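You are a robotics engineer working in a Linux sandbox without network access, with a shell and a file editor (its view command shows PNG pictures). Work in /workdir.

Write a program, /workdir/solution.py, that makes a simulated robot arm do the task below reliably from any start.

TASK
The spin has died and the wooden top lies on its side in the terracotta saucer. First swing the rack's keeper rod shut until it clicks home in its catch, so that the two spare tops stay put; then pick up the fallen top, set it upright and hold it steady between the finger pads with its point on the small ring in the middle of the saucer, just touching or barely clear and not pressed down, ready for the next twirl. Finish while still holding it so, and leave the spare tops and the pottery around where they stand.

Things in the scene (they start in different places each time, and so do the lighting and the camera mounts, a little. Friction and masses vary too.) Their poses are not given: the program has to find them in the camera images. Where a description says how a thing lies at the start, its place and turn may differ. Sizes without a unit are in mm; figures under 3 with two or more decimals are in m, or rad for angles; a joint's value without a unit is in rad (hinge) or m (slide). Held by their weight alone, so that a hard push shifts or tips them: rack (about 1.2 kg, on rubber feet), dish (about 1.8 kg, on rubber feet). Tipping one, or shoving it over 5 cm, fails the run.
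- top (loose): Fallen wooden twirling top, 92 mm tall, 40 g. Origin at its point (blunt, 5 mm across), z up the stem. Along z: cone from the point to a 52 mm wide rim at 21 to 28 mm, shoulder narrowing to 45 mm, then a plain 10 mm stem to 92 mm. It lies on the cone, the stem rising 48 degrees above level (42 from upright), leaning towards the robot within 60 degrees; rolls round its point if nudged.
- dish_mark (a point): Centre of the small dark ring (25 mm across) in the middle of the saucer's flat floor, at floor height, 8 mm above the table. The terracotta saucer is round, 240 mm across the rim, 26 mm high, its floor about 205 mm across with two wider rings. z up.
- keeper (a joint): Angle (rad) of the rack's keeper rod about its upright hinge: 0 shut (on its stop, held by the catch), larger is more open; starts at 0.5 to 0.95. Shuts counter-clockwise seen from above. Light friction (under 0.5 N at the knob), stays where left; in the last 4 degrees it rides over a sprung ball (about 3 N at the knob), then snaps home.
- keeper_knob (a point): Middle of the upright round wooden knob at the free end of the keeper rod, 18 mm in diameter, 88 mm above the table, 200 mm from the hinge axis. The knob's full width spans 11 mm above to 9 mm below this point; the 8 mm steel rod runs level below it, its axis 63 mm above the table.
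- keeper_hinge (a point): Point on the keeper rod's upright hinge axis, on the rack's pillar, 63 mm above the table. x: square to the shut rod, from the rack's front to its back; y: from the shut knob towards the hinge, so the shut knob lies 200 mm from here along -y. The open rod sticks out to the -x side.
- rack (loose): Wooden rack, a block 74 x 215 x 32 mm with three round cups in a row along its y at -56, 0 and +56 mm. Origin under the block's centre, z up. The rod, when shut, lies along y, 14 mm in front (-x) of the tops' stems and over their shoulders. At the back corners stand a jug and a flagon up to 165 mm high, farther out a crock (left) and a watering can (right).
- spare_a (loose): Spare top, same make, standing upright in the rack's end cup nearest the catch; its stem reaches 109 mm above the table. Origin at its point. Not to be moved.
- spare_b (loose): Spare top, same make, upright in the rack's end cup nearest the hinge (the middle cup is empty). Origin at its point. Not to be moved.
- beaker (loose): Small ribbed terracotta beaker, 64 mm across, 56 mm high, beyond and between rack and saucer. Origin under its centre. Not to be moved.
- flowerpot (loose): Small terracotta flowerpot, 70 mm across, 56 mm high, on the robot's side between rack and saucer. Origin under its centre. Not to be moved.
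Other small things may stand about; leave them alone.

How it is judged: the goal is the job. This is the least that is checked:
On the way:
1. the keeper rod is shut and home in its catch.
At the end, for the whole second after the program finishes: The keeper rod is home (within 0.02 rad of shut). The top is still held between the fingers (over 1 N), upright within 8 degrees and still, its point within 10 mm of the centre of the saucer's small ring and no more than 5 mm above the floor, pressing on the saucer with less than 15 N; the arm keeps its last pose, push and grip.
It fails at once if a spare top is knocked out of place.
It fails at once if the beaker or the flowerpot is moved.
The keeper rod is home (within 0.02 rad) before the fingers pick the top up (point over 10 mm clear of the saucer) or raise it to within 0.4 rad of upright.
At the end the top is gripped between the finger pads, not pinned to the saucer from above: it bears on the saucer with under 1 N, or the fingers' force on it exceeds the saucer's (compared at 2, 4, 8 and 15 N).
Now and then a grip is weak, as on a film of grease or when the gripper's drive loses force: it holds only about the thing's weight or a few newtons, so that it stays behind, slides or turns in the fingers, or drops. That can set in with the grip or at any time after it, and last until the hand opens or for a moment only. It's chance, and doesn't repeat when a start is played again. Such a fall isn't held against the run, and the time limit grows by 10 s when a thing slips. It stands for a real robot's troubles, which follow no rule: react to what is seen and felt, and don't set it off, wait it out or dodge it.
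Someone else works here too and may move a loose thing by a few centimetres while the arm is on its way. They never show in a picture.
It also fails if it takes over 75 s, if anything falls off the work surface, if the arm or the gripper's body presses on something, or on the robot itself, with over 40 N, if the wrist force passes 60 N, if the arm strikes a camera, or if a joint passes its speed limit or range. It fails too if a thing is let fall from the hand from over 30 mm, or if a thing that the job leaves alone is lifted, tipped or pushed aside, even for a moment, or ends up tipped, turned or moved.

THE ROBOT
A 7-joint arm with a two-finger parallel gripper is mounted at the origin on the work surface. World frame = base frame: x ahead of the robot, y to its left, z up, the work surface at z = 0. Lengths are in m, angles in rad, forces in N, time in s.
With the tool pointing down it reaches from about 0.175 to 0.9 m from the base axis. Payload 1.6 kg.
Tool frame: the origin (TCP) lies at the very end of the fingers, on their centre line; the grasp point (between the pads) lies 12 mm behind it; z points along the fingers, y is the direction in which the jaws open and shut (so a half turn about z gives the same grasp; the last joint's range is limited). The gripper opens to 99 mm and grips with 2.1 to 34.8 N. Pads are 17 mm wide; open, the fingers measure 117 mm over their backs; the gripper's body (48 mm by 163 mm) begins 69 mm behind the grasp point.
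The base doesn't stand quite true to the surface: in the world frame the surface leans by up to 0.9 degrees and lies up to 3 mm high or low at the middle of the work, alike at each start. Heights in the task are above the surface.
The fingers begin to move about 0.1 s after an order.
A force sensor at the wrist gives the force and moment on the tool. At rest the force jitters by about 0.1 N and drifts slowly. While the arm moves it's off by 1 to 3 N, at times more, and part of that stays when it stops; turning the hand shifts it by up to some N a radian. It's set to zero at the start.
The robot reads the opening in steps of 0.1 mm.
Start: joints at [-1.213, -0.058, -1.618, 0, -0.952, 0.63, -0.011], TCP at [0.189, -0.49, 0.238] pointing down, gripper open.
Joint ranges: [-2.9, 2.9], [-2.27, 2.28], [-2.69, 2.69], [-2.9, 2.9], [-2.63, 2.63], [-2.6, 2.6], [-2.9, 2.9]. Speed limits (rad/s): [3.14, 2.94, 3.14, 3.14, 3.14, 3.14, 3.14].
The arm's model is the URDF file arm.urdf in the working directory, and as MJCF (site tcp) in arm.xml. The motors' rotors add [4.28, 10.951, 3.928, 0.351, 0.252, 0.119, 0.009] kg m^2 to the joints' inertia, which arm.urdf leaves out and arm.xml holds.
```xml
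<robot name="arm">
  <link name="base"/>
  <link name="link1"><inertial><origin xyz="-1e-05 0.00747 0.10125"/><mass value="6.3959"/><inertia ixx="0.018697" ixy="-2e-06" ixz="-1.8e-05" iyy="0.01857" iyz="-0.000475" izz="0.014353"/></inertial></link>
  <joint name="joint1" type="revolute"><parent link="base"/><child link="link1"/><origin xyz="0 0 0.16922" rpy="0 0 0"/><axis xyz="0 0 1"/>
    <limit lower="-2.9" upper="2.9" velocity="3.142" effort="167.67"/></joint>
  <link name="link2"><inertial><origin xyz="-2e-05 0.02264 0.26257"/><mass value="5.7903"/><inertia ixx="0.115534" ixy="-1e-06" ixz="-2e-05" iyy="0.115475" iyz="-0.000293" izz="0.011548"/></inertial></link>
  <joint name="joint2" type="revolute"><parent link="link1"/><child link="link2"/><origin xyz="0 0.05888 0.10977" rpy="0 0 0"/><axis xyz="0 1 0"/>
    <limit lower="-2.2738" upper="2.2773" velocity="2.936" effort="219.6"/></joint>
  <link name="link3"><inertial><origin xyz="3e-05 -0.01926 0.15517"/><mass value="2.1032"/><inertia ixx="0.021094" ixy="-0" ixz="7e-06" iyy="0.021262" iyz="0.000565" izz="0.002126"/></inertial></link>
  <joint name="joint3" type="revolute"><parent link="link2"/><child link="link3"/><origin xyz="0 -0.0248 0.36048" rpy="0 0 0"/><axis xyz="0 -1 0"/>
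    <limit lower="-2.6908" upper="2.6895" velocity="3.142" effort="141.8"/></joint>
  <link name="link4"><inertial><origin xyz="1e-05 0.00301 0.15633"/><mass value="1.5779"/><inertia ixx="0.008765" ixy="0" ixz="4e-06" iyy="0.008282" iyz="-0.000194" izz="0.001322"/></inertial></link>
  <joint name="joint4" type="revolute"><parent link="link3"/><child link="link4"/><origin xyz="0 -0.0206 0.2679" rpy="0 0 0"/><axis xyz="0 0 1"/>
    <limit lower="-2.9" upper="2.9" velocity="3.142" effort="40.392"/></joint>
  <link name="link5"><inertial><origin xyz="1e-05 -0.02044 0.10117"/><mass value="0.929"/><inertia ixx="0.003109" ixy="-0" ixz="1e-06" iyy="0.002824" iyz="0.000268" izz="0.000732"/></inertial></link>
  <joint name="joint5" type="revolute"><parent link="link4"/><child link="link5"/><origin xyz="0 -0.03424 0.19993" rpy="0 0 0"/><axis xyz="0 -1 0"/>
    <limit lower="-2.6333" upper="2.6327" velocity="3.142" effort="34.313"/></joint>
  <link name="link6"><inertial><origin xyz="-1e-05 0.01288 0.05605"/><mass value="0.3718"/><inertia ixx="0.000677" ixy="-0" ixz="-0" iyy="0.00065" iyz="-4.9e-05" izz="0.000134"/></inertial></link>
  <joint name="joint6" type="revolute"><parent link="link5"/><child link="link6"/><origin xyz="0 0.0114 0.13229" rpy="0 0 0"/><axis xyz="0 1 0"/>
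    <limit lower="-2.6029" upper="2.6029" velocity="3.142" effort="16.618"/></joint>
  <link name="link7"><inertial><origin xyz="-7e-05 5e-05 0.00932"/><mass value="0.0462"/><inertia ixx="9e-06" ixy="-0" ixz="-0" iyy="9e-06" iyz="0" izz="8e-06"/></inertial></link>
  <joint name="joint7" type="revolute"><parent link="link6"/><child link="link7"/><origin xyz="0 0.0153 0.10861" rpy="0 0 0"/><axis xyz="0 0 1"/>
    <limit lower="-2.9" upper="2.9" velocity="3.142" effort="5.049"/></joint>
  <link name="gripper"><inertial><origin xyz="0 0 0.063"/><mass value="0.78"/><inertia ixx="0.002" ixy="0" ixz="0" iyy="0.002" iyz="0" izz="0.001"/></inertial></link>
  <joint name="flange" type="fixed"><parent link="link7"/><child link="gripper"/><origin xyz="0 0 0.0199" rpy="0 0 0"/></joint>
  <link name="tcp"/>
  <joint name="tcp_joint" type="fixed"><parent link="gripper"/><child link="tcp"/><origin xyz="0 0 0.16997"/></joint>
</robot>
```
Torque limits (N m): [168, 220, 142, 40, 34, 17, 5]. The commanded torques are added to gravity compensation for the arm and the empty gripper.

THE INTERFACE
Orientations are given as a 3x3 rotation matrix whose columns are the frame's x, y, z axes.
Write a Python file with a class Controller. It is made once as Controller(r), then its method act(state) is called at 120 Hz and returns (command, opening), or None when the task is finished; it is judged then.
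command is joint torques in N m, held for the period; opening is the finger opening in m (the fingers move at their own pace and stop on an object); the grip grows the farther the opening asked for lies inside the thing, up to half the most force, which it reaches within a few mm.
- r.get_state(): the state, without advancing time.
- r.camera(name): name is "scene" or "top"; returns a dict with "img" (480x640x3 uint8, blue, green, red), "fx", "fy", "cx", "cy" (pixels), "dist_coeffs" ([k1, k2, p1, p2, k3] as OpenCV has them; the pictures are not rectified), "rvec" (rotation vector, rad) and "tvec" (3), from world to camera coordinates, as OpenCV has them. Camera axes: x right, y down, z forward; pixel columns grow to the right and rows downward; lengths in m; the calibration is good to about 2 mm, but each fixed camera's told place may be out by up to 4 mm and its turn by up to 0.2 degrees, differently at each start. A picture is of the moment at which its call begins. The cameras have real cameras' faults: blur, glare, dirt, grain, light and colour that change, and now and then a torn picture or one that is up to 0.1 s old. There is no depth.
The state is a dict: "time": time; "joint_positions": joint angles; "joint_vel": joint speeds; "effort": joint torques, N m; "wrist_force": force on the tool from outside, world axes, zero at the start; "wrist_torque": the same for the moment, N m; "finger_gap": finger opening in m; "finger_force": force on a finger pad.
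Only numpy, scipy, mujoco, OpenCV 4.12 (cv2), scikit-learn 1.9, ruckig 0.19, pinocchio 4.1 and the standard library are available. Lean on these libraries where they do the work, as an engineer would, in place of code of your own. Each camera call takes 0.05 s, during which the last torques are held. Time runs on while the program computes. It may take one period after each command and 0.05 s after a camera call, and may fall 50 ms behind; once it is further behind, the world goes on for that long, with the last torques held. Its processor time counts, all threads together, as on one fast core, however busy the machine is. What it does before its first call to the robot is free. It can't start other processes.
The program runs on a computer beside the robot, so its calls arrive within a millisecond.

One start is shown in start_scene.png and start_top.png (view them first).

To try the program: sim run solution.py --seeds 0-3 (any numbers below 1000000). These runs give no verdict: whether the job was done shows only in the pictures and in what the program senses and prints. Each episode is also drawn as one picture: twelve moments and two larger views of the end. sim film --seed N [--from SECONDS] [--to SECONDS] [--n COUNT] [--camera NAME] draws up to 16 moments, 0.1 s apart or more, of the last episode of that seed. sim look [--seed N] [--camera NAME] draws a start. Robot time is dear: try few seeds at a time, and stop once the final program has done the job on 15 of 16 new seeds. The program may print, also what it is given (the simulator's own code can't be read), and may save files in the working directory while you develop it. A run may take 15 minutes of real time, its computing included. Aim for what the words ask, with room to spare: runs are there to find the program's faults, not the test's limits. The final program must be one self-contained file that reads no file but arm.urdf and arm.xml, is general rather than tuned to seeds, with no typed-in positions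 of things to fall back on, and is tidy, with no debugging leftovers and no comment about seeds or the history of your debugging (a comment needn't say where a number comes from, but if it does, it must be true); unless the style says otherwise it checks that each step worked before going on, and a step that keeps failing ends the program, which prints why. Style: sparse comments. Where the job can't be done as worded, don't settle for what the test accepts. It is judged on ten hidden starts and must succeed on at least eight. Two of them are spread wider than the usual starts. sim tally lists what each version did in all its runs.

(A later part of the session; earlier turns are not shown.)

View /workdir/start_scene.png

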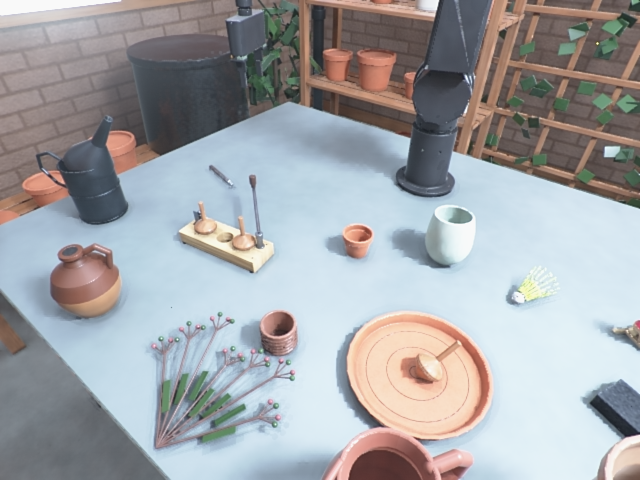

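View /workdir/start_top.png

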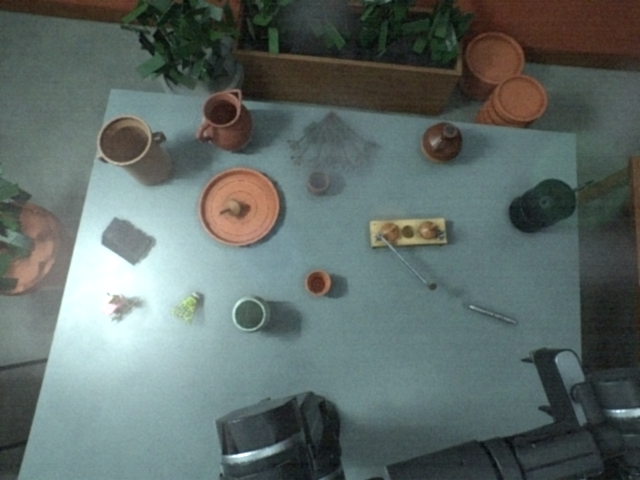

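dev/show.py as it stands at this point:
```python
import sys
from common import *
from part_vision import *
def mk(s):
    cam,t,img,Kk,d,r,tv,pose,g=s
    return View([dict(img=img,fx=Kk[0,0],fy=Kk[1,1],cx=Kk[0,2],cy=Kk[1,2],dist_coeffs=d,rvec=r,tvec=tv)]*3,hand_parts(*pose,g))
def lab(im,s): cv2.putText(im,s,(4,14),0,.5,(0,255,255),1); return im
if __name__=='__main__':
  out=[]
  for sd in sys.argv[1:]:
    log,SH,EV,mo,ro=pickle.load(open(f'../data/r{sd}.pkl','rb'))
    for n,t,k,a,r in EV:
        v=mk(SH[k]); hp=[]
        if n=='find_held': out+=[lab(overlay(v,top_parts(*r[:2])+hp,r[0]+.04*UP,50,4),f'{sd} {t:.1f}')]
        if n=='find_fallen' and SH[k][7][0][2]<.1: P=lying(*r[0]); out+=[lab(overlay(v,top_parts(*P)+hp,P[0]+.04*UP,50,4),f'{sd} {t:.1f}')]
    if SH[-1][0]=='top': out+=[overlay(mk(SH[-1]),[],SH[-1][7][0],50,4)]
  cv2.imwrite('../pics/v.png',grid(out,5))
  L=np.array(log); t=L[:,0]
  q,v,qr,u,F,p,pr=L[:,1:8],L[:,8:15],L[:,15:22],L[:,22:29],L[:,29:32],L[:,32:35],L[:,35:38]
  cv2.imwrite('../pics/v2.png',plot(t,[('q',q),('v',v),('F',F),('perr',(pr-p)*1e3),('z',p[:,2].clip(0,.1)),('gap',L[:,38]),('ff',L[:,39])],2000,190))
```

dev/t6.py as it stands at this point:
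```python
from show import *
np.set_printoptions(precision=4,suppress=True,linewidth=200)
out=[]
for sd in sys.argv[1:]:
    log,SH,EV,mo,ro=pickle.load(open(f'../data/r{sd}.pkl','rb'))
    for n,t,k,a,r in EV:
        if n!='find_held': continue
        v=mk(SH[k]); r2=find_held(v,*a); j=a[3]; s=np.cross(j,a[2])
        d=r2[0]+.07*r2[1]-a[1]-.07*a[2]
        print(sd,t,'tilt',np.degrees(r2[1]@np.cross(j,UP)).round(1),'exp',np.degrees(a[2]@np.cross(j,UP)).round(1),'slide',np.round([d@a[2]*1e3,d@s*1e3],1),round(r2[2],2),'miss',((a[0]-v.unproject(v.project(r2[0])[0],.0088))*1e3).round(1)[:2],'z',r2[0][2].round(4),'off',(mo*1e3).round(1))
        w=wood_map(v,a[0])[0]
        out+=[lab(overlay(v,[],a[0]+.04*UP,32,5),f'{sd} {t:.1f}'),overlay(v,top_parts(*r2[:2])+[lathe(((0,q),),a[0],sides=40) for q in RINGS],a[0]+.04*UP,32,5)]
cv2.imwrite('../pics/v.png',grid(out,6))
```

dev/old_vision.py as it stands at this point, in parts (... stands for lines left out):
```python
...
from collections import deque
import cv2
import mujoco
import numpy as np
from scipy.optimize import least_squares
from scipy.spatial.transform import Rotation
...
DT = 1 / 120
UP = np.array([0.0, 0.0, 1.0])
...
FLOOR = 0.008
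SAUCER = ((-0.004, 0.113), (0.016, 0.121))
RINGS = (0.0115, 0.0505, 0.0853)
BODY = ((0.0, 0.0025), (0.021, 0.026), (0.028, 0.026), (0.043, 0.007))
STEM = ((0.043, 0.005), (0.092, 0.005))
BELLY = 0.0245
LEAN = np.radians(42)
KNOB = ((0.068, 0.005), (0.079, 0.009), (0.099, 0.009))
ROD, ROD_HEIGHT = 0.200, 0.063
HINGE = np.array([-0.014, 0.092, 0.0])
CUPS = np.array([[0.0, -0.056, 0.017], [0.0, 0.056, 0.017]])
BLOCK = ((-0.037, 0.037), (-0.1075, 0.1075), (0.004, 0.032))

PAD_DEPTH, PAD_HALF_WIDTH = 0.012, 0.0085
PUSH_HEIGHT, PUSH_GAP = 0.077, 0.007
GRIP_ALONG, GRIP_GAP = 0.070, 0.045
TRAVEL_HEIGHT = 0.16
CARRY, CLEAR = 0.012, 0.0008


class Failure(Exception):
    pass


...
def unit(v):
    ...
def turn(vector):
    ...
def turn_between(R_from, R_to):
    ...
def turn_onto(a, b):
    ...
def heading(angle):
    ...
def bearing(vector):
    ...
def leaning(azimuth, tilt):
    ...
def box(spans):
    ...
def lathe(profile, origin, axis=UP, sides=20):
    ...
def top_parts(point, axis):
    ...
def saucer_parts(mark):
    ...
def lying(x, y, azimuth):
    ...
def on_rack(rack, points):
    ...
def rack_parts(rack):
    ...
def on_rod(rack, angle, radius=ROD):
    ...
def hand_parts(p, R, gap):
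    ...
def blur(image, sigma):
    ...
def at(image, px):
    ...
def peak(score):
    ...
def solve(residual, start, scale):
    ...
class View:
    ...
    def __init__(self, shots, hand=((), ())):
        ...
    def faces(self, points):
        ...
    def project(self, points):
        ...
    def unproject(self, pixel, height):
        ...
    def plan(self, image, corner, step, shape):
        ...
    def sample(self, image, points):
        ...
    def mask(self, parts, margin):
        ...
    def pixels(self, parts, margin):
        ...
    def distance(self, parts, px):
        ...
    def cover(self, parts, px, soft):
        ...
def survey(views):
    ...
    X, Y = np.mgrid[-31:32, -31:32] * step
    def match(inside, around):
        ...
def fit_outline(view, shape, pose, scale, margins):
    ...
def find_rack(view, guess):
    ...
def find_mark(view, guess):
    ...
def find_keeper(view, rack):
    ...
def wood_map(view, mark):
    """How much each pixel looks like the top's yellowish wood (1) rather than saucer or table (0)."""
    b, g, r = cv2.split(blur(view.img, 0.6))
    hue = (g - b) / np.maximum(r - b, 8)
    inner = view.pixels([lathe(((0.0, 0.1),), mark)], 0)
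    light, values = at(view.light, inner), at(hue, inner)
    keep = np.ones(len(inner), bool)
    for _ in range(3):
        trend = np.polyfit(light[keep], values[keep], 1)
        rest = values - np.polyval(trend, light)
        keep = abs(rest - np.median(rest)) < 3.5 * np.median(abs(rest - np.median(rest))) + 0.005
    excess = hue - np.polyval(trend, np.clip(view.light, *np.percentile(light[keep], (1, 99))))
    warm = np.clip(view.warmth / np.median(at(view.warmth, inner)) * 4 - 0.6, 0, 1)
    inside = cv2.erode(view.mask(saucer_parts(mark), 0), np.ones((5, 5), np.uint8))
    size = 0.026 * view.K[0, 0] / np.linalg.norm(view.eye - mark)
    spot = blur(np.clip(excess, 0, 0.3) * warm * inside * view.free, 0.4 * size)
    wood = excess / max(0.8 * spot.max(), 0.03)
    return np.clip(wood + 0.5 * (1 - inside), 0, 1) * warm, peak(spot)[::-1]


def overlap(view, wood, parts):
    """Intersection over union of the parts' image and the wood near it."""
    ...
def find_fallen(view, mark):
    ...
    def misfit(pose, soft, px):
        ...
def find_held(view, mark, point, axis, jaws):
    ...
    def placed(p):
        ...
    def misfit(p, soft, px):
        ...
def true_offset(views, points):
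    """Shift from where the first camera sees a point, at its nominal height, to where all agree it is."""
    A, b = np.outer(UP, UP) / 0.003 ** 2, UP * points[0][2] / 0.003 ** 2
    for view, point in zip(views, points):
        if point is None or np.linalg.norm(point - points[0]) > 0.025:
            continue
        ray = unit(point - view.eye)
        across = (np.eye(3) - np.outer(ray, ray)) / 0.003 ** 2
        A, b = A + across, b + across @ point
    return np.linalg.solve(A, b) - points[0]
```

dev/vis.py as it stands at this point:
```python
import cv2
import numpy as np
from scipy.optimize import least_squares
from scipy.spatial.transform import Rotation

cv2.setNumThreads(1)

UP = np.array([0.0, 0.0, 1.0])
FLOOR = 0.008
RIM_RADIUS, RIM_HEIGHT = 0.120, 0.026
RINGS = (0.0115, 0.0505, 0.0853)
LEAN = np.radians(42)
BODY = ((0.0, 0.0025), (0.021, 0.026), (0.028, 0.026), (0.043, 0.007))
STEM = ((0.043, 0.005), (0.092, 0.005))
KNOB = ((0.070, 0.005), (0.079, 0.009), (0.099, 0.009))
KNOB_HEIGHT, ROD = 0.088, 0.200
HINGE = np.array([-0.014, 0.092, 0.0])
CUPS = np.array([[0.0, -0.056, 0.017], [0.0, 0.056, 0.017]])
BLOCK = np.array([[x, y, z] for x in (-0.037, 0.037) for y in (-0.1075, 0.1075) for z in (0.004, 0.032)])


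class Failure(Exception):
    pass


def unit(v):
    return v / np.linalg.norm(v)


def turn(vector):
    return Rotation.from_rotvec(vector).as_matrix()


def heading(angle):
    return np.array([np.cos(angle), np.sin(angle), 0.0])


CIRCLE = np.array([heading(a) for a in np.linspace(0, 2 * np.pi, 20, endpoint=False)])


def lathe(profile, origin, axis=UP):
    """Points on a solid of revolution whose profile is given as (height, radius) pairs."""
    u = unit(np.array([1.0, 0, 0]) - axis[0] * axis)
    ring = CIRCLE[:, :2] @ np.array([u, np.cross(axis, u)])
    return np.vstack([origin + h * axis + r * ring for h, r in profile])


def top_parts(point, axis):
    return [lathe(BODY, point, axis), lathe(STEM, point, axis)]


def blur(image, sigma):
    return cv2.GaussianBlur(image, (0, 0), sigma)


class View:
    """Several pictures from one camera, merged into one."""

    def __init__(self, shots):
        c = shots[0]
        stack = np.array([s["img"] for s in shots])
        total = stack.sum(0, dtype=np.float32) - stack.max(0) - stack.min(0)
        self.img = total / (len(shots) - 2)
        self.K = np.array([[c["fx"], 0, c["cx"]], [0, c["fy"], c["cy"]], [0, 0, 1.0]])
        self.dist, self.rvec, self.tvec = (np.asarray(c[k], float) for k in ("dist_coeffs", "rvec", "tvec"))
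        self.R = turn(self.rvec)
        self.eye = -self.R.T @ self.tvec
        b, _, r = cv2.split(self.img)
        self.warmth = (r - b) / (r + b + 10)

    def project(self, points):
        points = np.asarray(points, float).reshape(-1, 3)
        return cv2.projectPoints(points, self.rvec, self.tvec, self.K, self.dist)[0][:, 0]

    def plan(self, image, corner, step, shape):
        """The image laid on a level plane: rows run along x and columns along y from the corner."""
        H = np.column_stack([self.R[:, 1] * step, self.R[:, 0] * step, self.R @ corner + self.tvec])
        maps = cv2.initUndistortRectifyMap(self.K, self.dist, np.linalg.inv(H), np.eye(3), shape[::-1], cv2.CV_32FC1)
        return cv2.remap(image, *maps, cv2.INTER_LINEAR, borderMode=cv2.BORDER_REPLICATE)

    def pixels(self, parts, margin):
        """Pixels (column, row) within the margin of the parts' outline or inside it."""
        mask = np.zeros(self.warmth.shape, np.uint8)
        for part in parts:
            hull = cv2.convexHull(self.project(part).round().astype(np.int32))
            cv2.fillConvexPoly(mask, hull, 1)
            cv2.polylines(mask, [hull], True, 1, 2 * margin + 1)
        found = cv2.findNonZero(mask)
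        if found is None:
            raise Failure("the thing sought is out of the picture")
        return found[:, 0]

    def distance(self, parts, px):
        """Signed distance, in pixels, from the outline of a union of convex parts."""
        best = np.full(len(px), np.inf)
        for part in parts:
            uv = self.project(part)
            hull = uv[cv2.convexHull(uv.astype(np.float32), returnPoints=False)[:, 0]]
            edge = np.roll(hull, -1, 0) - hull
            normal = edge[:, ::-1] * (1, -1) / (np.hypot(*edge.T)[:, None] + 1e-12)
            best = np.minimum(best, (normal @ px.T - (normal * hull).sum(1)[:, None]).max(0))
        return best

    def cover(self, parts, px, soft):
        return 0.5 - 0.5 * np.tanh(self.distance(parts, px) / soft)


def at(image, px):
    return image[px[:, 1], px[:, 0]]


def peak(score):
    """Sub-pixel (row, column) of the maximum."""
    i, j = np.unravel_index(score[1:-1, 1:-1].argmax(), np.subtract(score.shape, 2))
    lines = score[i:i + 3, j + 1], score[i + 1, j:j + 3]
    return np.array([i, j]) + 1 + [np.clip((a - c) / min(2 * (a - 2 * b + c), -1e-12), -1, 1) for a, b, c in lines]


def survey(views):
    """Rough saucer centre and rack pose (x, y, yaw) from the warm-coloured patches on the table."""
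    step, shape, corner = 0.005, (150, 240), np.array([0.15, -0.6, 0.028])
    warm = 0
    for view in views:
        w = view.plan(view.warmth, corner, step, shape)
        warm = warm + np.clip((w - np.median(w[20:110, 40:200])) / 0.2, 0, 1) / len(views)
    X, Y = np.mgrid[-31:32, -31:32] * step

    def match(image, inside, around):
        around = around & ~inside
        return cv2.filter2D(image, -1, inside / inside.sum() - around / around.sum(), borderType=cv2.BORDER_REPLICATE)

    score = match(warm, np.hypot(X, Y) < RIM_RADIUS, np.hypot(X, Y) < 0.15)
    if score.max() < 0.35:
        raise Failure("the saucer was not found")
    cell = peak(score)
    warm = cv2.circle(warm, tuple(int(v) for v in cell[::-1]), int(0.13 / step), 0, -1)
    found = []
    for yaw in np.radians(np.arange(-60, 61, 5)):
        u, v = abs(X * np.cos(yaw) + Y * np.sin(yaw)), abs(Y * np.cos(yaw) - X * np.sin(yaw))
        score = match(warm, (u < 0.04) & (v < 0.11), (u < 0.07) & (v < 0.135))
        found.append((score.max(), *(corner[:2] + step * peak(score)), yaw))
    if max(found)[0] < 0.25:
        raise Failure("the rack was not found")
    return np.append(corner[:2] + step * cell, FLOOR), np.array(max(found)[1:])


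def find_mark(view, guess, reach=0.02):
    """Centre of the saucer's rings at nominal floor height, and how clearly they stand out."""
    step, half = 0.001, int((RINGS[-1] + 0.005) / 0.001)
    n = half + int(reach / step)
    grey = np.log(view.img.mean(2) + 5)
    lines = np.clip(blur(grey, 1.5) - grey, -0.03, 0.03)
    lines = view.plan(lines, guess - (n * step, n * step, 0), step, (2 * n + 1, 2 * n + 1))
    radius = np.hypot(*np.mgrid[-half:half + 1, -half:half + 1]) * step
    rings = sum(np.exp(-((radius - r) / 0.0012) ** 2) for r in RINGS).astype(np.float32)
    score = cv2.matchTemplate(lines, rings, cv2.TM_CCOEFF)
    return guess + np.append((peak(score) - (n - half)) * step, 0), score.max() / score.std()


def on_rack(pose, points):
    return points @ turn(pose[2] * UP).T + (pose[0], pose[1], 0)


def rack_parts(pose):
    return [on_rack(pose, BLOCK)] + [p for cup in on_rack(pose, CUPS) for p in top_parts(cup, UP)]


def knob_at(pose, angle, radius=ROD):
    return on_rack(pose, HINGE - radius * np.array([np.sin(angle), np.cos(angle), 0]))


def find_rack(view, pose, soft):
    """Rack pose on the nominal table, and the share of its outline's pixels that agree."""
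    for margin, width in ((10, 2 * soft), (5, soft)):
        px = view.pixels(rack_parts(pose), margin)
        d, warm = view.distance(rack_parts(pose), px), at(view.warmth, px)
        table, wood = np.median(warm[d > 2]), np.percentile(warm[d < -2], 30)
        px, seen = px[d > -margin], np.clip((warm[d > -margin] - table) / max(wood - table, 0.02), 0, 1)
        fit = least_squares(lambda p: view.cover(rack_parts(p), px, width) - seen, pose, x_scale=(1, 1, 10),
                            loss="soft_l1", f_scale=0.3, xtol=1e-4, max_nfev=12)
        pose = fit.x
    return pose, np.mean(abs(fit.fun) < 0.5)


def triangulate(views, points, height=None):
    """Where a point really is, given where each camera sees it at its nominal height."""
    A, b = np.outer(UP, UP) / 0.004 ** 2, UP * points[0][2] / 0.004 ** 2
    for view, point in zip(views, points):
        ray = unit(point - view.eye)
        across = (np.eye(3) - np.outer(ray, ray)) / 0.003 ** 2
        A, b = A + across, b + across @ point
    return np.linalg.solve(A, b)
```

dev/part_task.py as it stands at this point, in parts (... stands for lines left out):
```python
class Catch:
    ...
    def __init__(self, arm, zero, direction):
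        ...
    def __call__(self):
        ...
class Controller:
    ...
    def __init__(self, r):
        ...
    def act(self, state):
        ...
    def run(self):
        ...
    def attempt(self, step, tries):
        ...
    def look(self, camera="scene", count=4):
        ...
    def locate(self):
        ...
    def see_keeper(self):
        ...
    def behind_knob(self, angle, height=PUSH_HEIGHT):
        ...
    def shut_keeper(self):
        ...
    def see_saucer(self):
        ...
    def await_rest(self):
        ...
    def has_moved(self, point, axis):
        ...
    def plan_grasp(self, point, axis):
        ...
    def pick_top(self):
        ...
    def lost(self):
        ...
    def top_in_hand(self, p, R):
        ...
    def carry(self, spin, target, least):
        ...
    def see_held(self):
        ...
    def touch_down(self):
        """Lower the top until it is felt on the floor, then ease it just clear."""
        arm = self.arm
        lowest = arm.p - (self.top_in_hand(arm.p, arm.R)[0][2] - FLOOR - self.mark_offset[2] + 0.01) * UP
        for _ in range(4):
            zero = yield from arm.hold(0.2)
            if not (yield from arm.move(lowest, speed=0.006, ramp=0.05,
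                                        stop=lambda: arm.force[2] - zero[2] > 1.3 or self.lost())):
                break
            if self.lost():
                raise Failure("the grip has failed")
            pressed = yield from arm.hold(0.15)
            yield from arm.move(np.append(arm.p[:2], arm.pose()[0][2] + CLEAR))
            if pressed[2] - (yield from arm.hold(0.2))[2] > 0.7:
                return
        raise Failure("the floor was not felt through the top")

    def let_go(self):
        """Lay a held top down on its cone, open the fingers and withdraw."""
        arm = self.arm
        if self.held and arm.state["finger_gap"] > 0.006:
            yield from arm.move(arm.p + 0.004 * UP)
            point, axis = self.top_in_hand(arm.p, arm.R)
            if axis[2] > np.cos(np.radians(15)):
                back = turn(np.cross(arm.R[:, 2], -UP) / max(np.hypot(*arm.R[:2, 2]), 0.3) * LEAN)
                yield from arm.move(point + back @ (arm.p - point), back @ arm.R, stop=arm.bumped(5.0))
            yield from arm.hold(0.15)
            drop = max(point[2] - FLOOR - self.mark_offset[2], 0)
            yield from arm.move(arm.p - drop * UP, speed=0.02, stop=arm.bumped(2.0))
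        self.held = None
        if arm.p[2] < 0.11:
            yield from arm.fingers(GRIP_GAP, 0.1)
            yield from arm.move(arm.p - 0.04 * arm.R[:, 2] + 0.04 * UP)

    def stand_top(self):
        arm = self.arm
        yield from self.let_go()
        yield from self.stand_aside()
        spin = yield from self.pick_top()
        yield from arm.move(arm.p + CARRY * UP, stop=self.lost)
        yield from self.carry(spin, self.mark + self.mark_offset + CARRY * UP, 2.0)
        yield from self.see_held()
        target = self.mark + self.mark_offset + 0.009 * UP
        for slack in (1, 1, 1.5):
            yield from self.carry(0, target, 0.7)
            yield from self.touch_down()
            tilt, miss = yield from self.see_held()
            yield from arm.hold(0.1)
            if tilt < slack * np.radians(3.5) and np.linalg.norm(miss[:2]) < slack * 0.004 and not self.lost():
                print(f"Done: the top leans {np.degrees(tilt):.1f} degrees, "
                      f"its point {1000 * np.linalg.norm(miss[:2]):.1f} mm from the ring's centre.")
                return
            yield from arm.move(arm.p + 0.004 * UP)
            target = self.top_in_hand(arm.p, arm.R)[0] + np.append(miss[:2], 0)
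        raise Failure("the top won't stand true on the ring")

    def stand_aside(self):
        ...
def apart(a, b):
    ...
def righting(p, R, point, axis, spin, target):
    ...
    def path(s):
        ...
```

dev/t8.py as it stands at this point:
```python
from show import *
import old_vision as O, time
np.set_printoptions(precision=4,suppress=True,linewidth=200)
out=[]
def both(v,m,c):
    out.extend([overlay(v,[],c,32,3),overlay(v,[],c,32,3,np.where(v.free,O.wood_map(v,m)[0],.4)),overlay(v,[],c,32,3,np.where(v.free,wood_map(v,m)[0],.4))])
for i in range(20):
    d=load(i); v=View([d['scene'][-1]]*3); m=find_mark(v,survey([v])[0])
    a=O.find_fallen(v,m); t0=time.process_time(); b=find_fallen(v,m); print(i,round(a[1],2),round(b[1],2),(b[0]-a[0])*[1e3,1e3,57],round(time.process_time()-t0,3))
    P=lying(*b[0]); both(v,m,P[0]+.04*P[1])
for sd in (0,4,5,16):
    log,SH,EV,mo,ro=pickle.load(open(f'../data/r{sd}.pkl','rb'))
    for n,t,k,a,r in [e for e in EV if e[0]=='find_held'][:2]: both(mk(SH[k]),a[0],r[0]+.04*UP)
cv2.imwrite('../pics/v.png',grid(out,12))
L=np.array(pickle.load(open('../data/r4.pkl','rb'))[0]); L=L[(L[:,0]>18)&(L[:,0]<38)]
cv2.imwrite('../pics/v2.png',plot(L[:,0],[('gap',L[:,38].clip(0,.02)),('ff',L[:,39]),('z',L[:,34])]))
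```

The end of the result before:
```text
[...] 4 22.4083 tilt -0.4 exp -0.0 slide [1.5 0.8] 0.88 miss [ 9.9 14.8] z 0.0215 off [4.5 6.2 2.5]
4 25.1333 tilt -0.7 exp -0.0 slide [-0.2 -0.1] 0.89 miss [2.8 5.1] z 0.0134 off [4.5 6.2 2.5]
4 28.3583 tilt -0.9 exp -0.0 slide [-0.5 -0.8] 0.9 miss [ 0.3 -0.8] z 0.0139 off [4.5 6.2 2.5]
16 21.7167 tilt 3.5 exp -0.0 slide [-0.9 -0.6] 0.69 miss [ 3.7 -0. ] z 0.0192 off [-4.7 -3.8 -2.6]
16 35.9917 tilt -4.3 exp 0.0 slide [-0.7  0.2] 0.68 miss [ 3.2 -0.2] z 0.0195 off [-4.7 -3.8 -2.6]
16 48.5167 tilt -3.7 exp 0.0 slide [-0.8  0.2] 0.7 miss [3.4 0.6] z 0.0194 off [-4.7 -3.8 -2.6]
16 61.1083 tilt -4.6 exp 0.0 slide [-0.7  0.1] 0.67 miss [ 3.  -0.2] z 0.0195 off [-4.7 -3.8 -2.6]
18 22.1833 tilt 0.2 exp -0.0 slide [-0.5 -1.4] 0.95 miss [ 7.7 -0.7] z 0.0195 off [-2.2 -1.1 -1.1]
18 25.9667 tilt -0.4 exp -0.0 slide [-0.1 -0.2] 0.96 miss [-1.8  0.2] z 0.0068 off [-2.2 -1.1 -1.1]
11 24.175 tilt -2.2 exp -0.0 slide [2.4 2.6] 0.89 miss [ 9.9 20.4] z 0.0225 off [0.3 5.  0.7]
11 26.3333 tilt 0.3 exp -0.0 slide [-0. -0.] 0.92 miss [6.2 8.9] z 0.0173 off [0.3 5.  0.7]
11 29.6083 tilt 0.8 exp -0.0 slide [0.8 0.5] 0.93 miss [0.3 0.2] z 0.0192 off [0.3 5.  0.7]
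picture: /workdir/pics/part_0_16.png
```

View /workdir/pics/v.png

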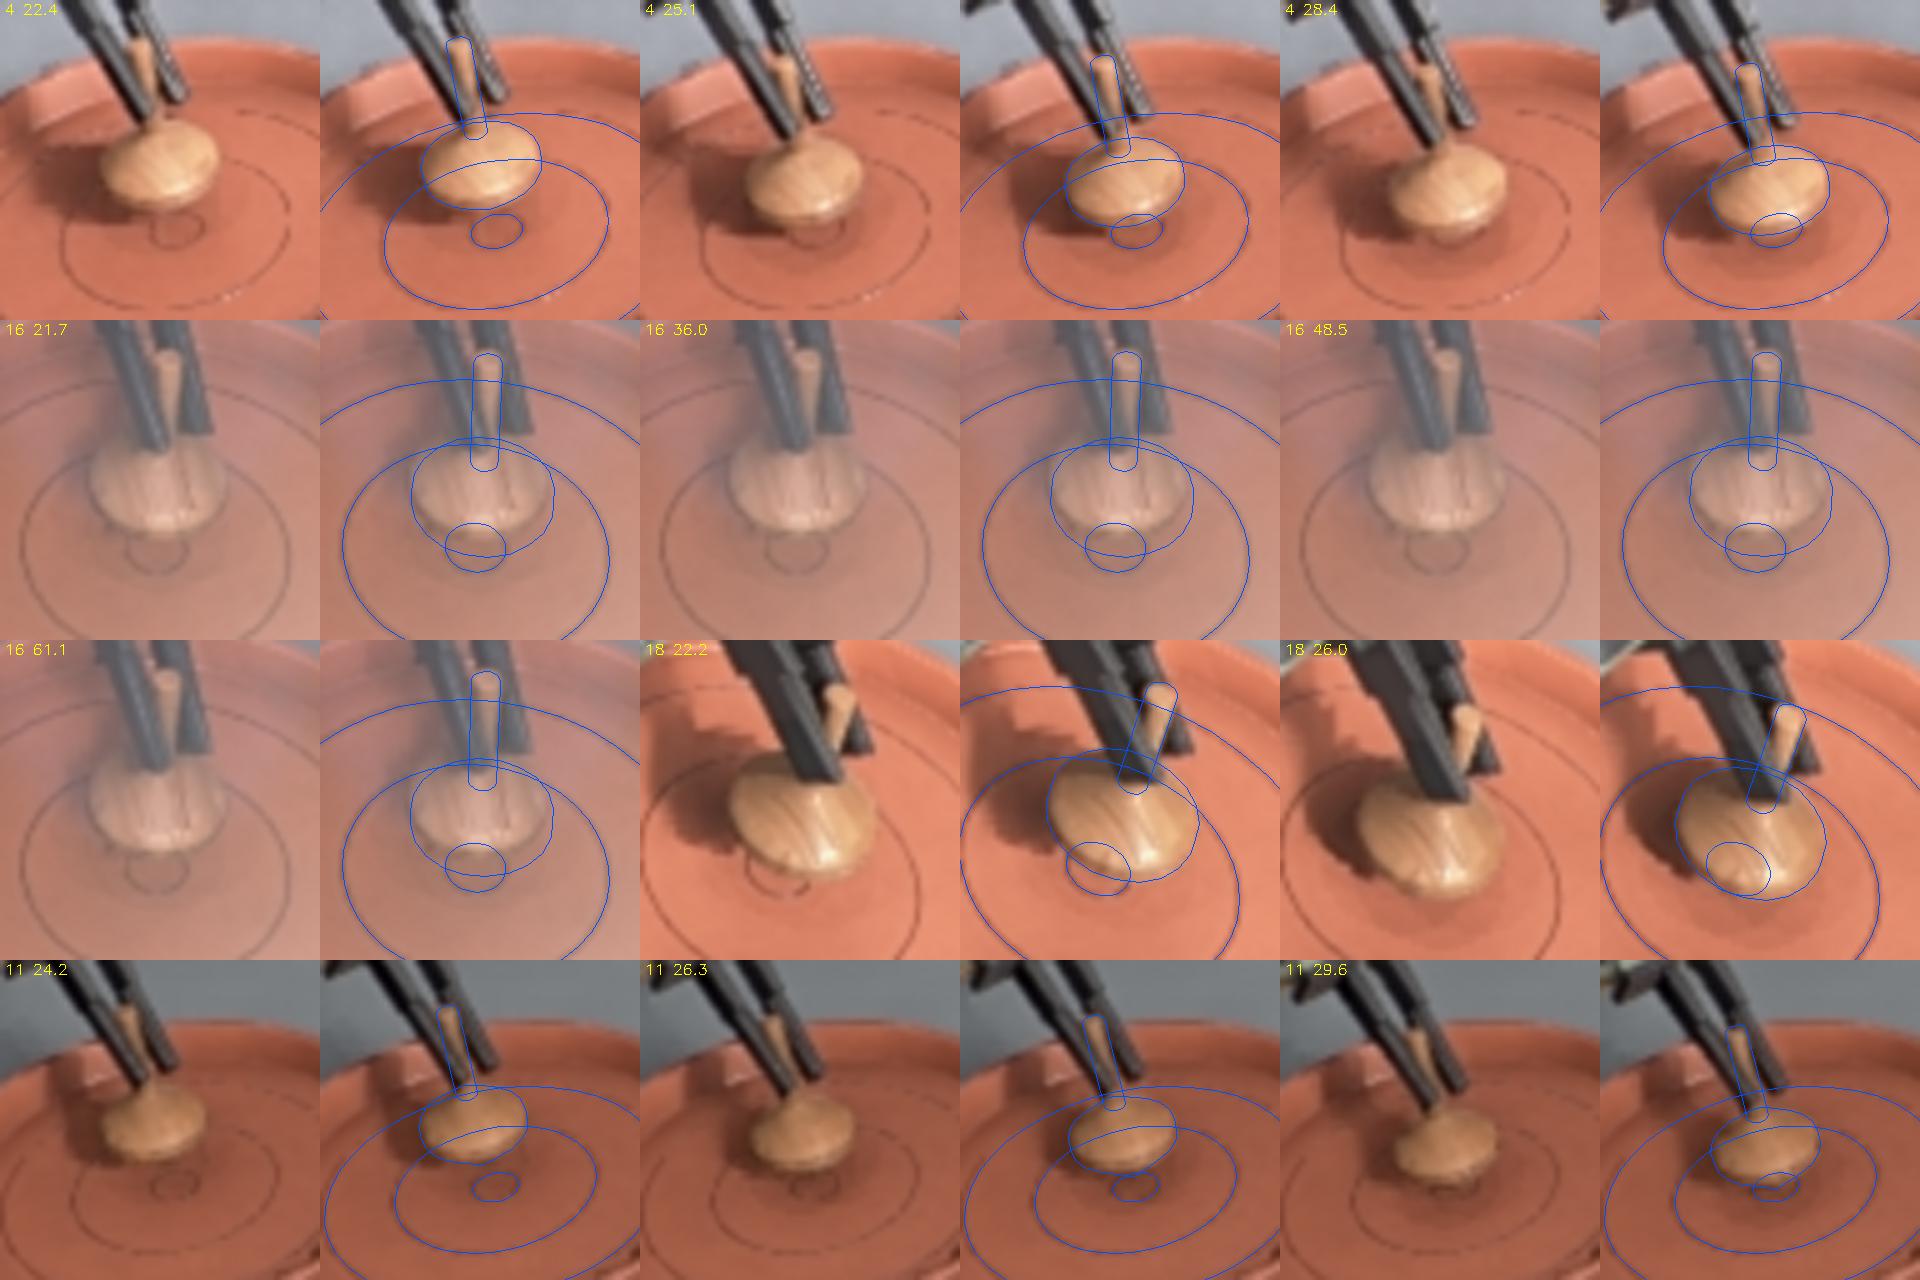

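```bash
cd /workdir/dev; cat > t9.py <<'E'
from show import *
np.set_printoptions(precision=1,suppress=True,linewidth=200)
ims=[]
for sd in sys.argv[1:]:
    log,SH,EV,mo,ro=pickle.load(open(f'../data/r{sd}.pkl','rb')); L=np.array(log)
    H=[e for e in EV if e[0]=='find_held']; F=[e for e in EV if e[0]=='find_fallen'][-1]
    print(sd,'mark',H[0][3][0]*1e3,'off',mo*1e3,'grasp z',(SH[F[2]][7][0][2]*1e3).round(1),'held z',np.array([SH[e[2]][7][0][2]*1e3 for e in H]))
    m=(L[:,0]>H[0][1])&(L[:,0]<H[-1][1]); ims.append(plot(L[m,0],[(sd+' F',L[m,29:32]-L[m,29:32][:20].mean(0)),('z',1e3*L[m][:,[34,37]])],1500,160))
cv2.imwrite('../pics/v2.png',np.vstack(ims[:5]))
E
python3 t9.py 11 4 18 0 5 2
```

View /workdir/pics/v2.png

```text
11 mark [ 507.4 -307.5    8. ] off [0.3 5.  0.7] grasp z 50.5 held z [81.8 76.7 76.4]
4 mark [ 584.8 -192.4    8. ] off [4.5 6.2 2.5] grasp z 52.2 held z [83.5 76.2 76.2]
18 mark [526.9 313.4   8. ] off [-2.2 -1.1 -1.1] grasp z 48.7 held z [80.  68.2]
0 mark [ 485.2 -110.4    8. ] off [3.4 3.7 1.6] grasp z 51.4 held z [82.7 75.8 75. ]
5 mark [542.1 101.2   8. ] off [0.8 1.1 0.5] grasp z 50.3 held z [81.6 73.4]
2 mark [ 500.8 -294.8    8. ] off [5.9 3.8 2.4] grasp z 52.1 held z [83.5 75. ]
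```

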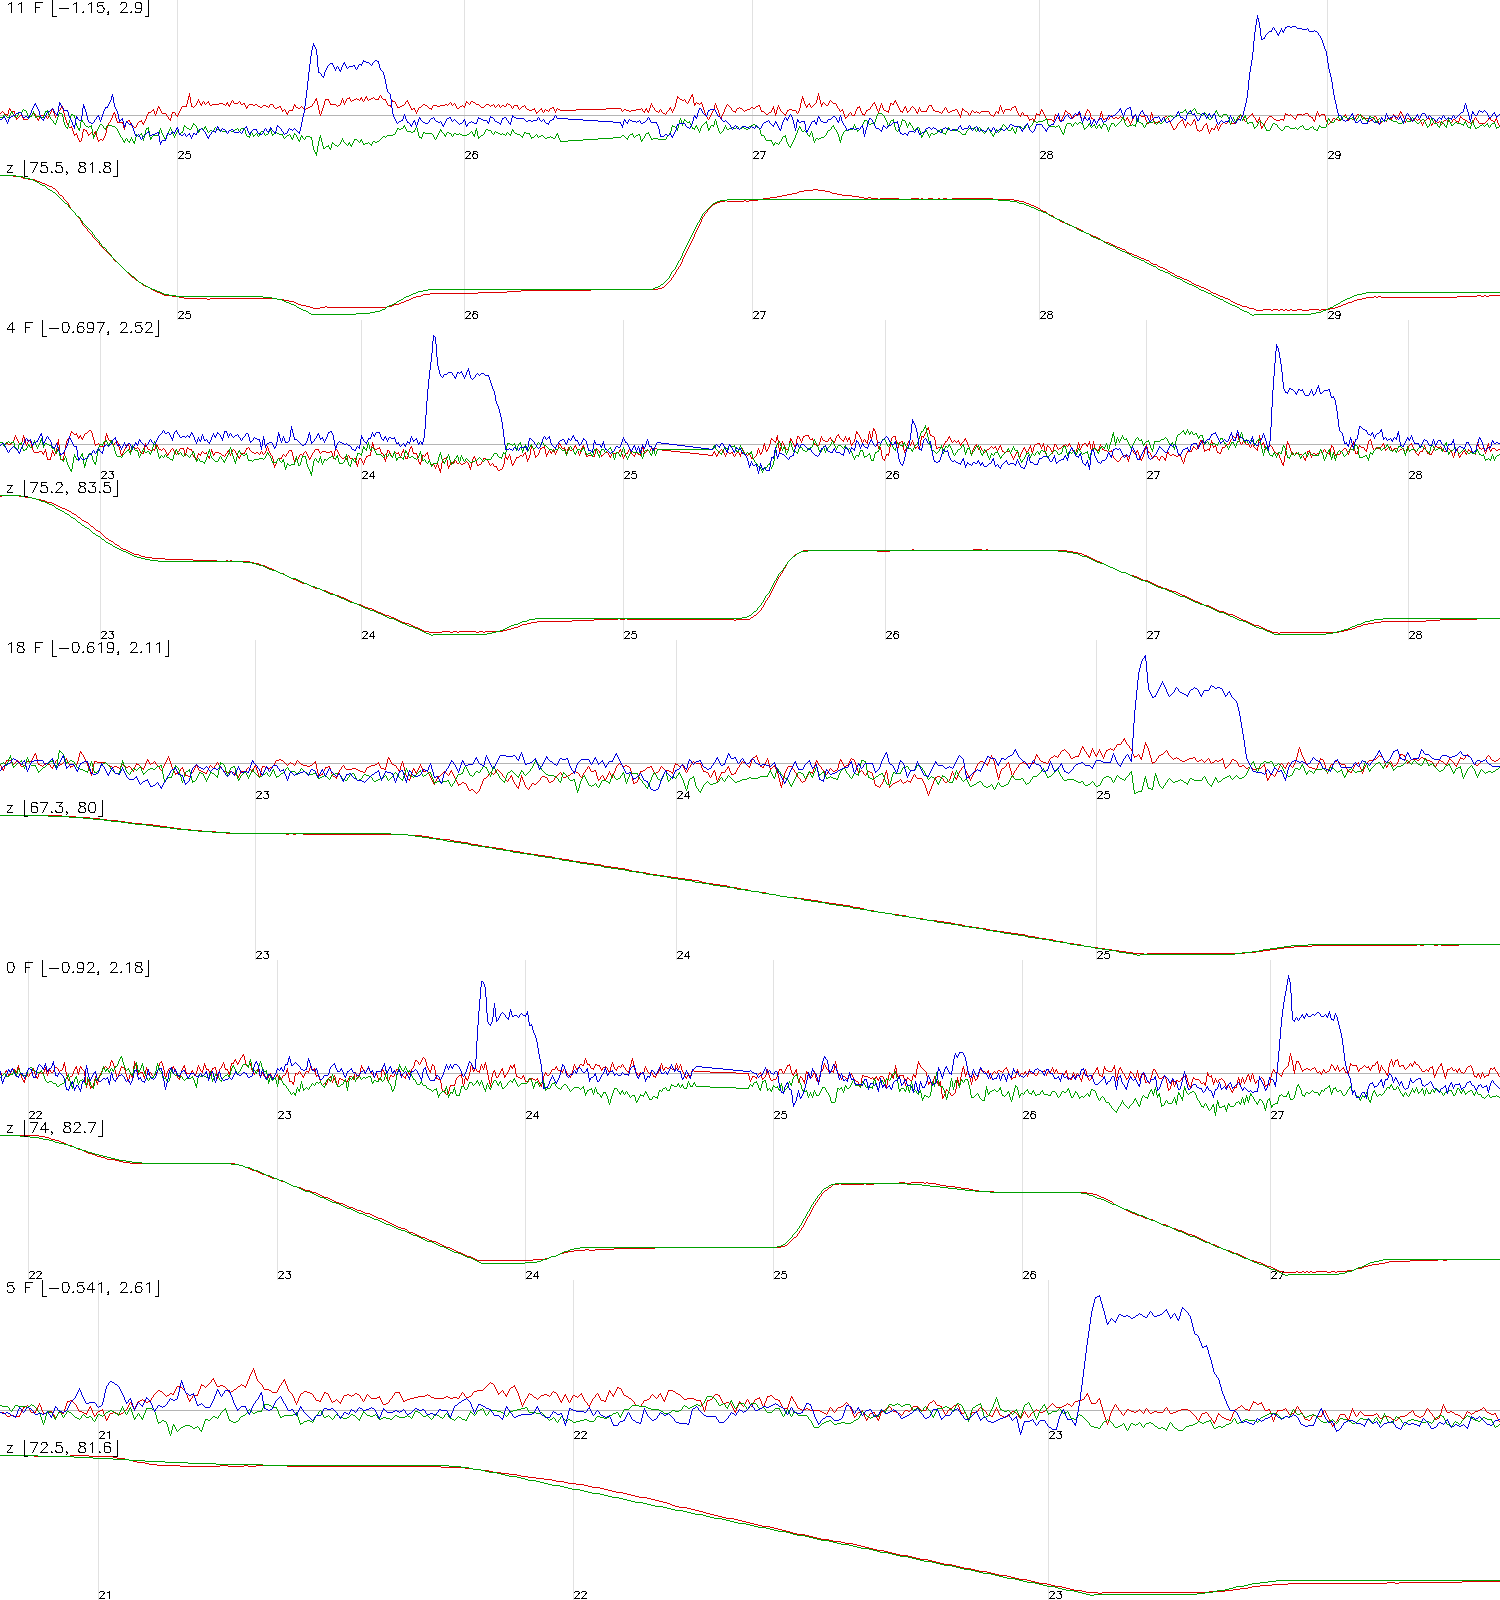

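```bash
cd /workdir; cp dev/part_vision.py dev/old_vision.py; python3 - <<'E'
v=open('dev/part_vision.py').read()
v=v.replace('''    spot = blur(np.clip(excess, 0, 0.3) * warm * inside * view.free, 0.4 * size)
''','''    spot = blur(np.clip(excess, 0, 0.3) * warm * inside * view.free, 0.4 * size)
    # Glare tints parts of the saucer, so compare each pixel with the bare saucer around it.
    bare = (excess < 0.4 * spot.max()) & (warm > 0.99) & (inside & view.free > 0)
    bare = cv2.erode(bare.astype(np.float32), np.ones((3, 3)))
    excess = excess - blur(bare * excess.clip(-0.3), 0.6 * size) / (blur(bare, 0.6 * size) + 0.03)
    spot = blur(np.clip(excess, 0, 0.3) * warm * inside * view.free, 0.4 * size)
''')
v=v.replace("np.outer(UP, UP) / 0.003 ** 2, UP * points[0][2] / 0.003 ** 2","np.outer(UP, UP) / 0.004 ** 2, UP * points[0][2] / 0.004 ** 2").replace("CARRY, CLEAR = 0.012,","CARRY, CLEAR = 0.015,")
open('dev/part_vision.py','w').write(v)
t=open('dev/part_task.py').read()
t=t.replace('''            yield from arm.move(arm.p + 0.004 * UP)
            point, axis = self.top_in_hand(arm.p, arm.R)
            if axis[2] > np.cos(np.radians(15)):
                back = turn(np.cross(arm.R[:, 2], -UP) / max(np.hypot(*arm.R[:2, 2]), 0.3) * LEAN)
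''','''            yield from arm.move(arm.p + 0.006 * UP)
            point, axis = self.top_in_hand(arm.p, arm.R)
            if axis[2] > np.cos(np.radians(20)):
                back = turn(turn_onto(axis, leaning(bearing(arm.R[:, 2]), LEAN)))
''').replace("speed=0.02, stop=arm.bumped(2.0))","speed=0.015, stop=arm.bumped(2.0))").replace("max(point[2] - FLOOR - self.mark_offset[2], 0)","max(point[2] - FLOOR - self.mark_offset[2], 0.006)")
t=t.replace("target = self.mark + self.mark_offset + 0.009 * UP","target = np.append((self.mark + self.mark_offset)[:2], self.top_in_hand(arm.p, arm.R)[0][2])")
t=t.replace("self.mark_offset[2] + 0.01) * UP","self.mark_offset[2] + 0.012) * UP").replace("speed=0.006, ramp=0.05","speed=0.007, ramp=0.05")
open('dev/part_task.py','w').write(t)
E
cd dev; sed -i 's/for sd in (0,4,5,16)/for sd in (0,4,18,16)/' t8.py; OMP_NUM_THREADS=1 python3 t8.py; python3 t6.py 16 4 11; python3 t8.py >/dev/null
```

View /workdir/pics/v.png

```text
0 0.77 0.76 [-0.213   0.4646  0.5359] 0.078
1 0.94 0.94 [-0.137   0.0002 -0.0642] 0.096
2 0.92 0.92 [ 0.0016 -0.1473 -0.1352] 0.076
3 0.83 0.85 [ 0.8911 -0.3141 -0.8928] 0.083
4 0.88 0.87 [0.0213 0.1276 0.2158] 0.075
5 0.84 0.85 [ 0.4097 -0.011  -0.125 ] 0.085
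6 0.75 0.73 [-0.0186 -1.0412 -1.1581] 0.079
7 0.86 0.85 [-0.102   0.0895  0.2032] 0.101
8 0.91 0.9 [-0.143   0.1232  0.3298] 0.078
9 0.82 0.87 [-0.2321  0.7688  0.5478] 0.111
10 0.94 0.94 [-0.1238 -0.2097 -0.2962] 0.078
11 0.9 0.88 [ 0.0708 -0.455  -0.6246] 0.069
12 0.94 0.95 [-0.0311 -0.2792 -0.3191] 0.117
13 0.92 0.92 [-0.0403  0.091   0.1503] 0.088
14 0.85 0.82 [ 0.1985 -0.1308 -0.1728] 0.079
15 0.9 0.9 [-0.113  -0.323  -0.3616] 0.08
16 0.89 0.85 [-1.0284 -1.2024 -0.5881] 0.086
17 0.82 0.83 [0.1457 0.5285 0.9121] 0.081
18 0.93 0.94 [0.0914 0.0752 0.0368] 0.083
19 0.8 0.8 [ 0.18   -0.4763 -0.9833] 0.094
16 21.7167 tilt 0.5 exp -0.0 slide [0.4 0.8] 0.89 miss [7.8 4.5] z 0.0204 off [-4.7 -3.8 -2.6]
16 35.9917 tilt -0.6 exp 0.0 slide [ 0.6 -1.2] 0.88 miss [7.7 5.2] z 0.0206 off [-4.7 -3.8 -2.6]
16 48.5167 tilt -0.5 exp 0.0 slide [ 0.6 -1.3] 0.89 miss [7.7 5.4] z 0.0206 off [-4.7 -3.8 -2.6]
16 61.1083 tilt -0.4 exp 0.0 slide [ 0.6 -1.2] 0.88 miss [7.8 5.4] z 0.0206 off [-4.7 -3.8 -2.6]
4 22.4083 tilt -0.5 exp -0.0 slide [1.6 0.8] 0.88 miss [10.  15.1] z 0.0216 off [4.5 6.2 2.5]
4 25.1333 tilt -0.3 exp -0.0 slide [0.1 0.2] 0.89 miss [3.  5.3] z 0.0137 off [4.5 6.2 2.5]
4 28.3583 tilt -0.5 exp -0.0 slide [-0.2 -0.5] 0.91 miss [ 0.5 -0.7] z 0.0143 off [4.5 6.2 2.5]
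11 24.175 tilt -2.6 exp -0.0 slide [2.5 2.7] 0.88 miss [10.2 21.1] z 0.0226 off [0.3 5.  0.7]
11 26.3333 tilt 0.0 exp -0.0 slide [0.1 0.1] 0.91 miss [6.5 9.5] z 0.0174 off [0.3 5.  0.7]
11 29.6083 tilt 0.4 exp -0.0 slide [0.9 0.5] 0.92 miss [0.6 0.7] z 0.0193 off [0.3 5.  0.7]
```

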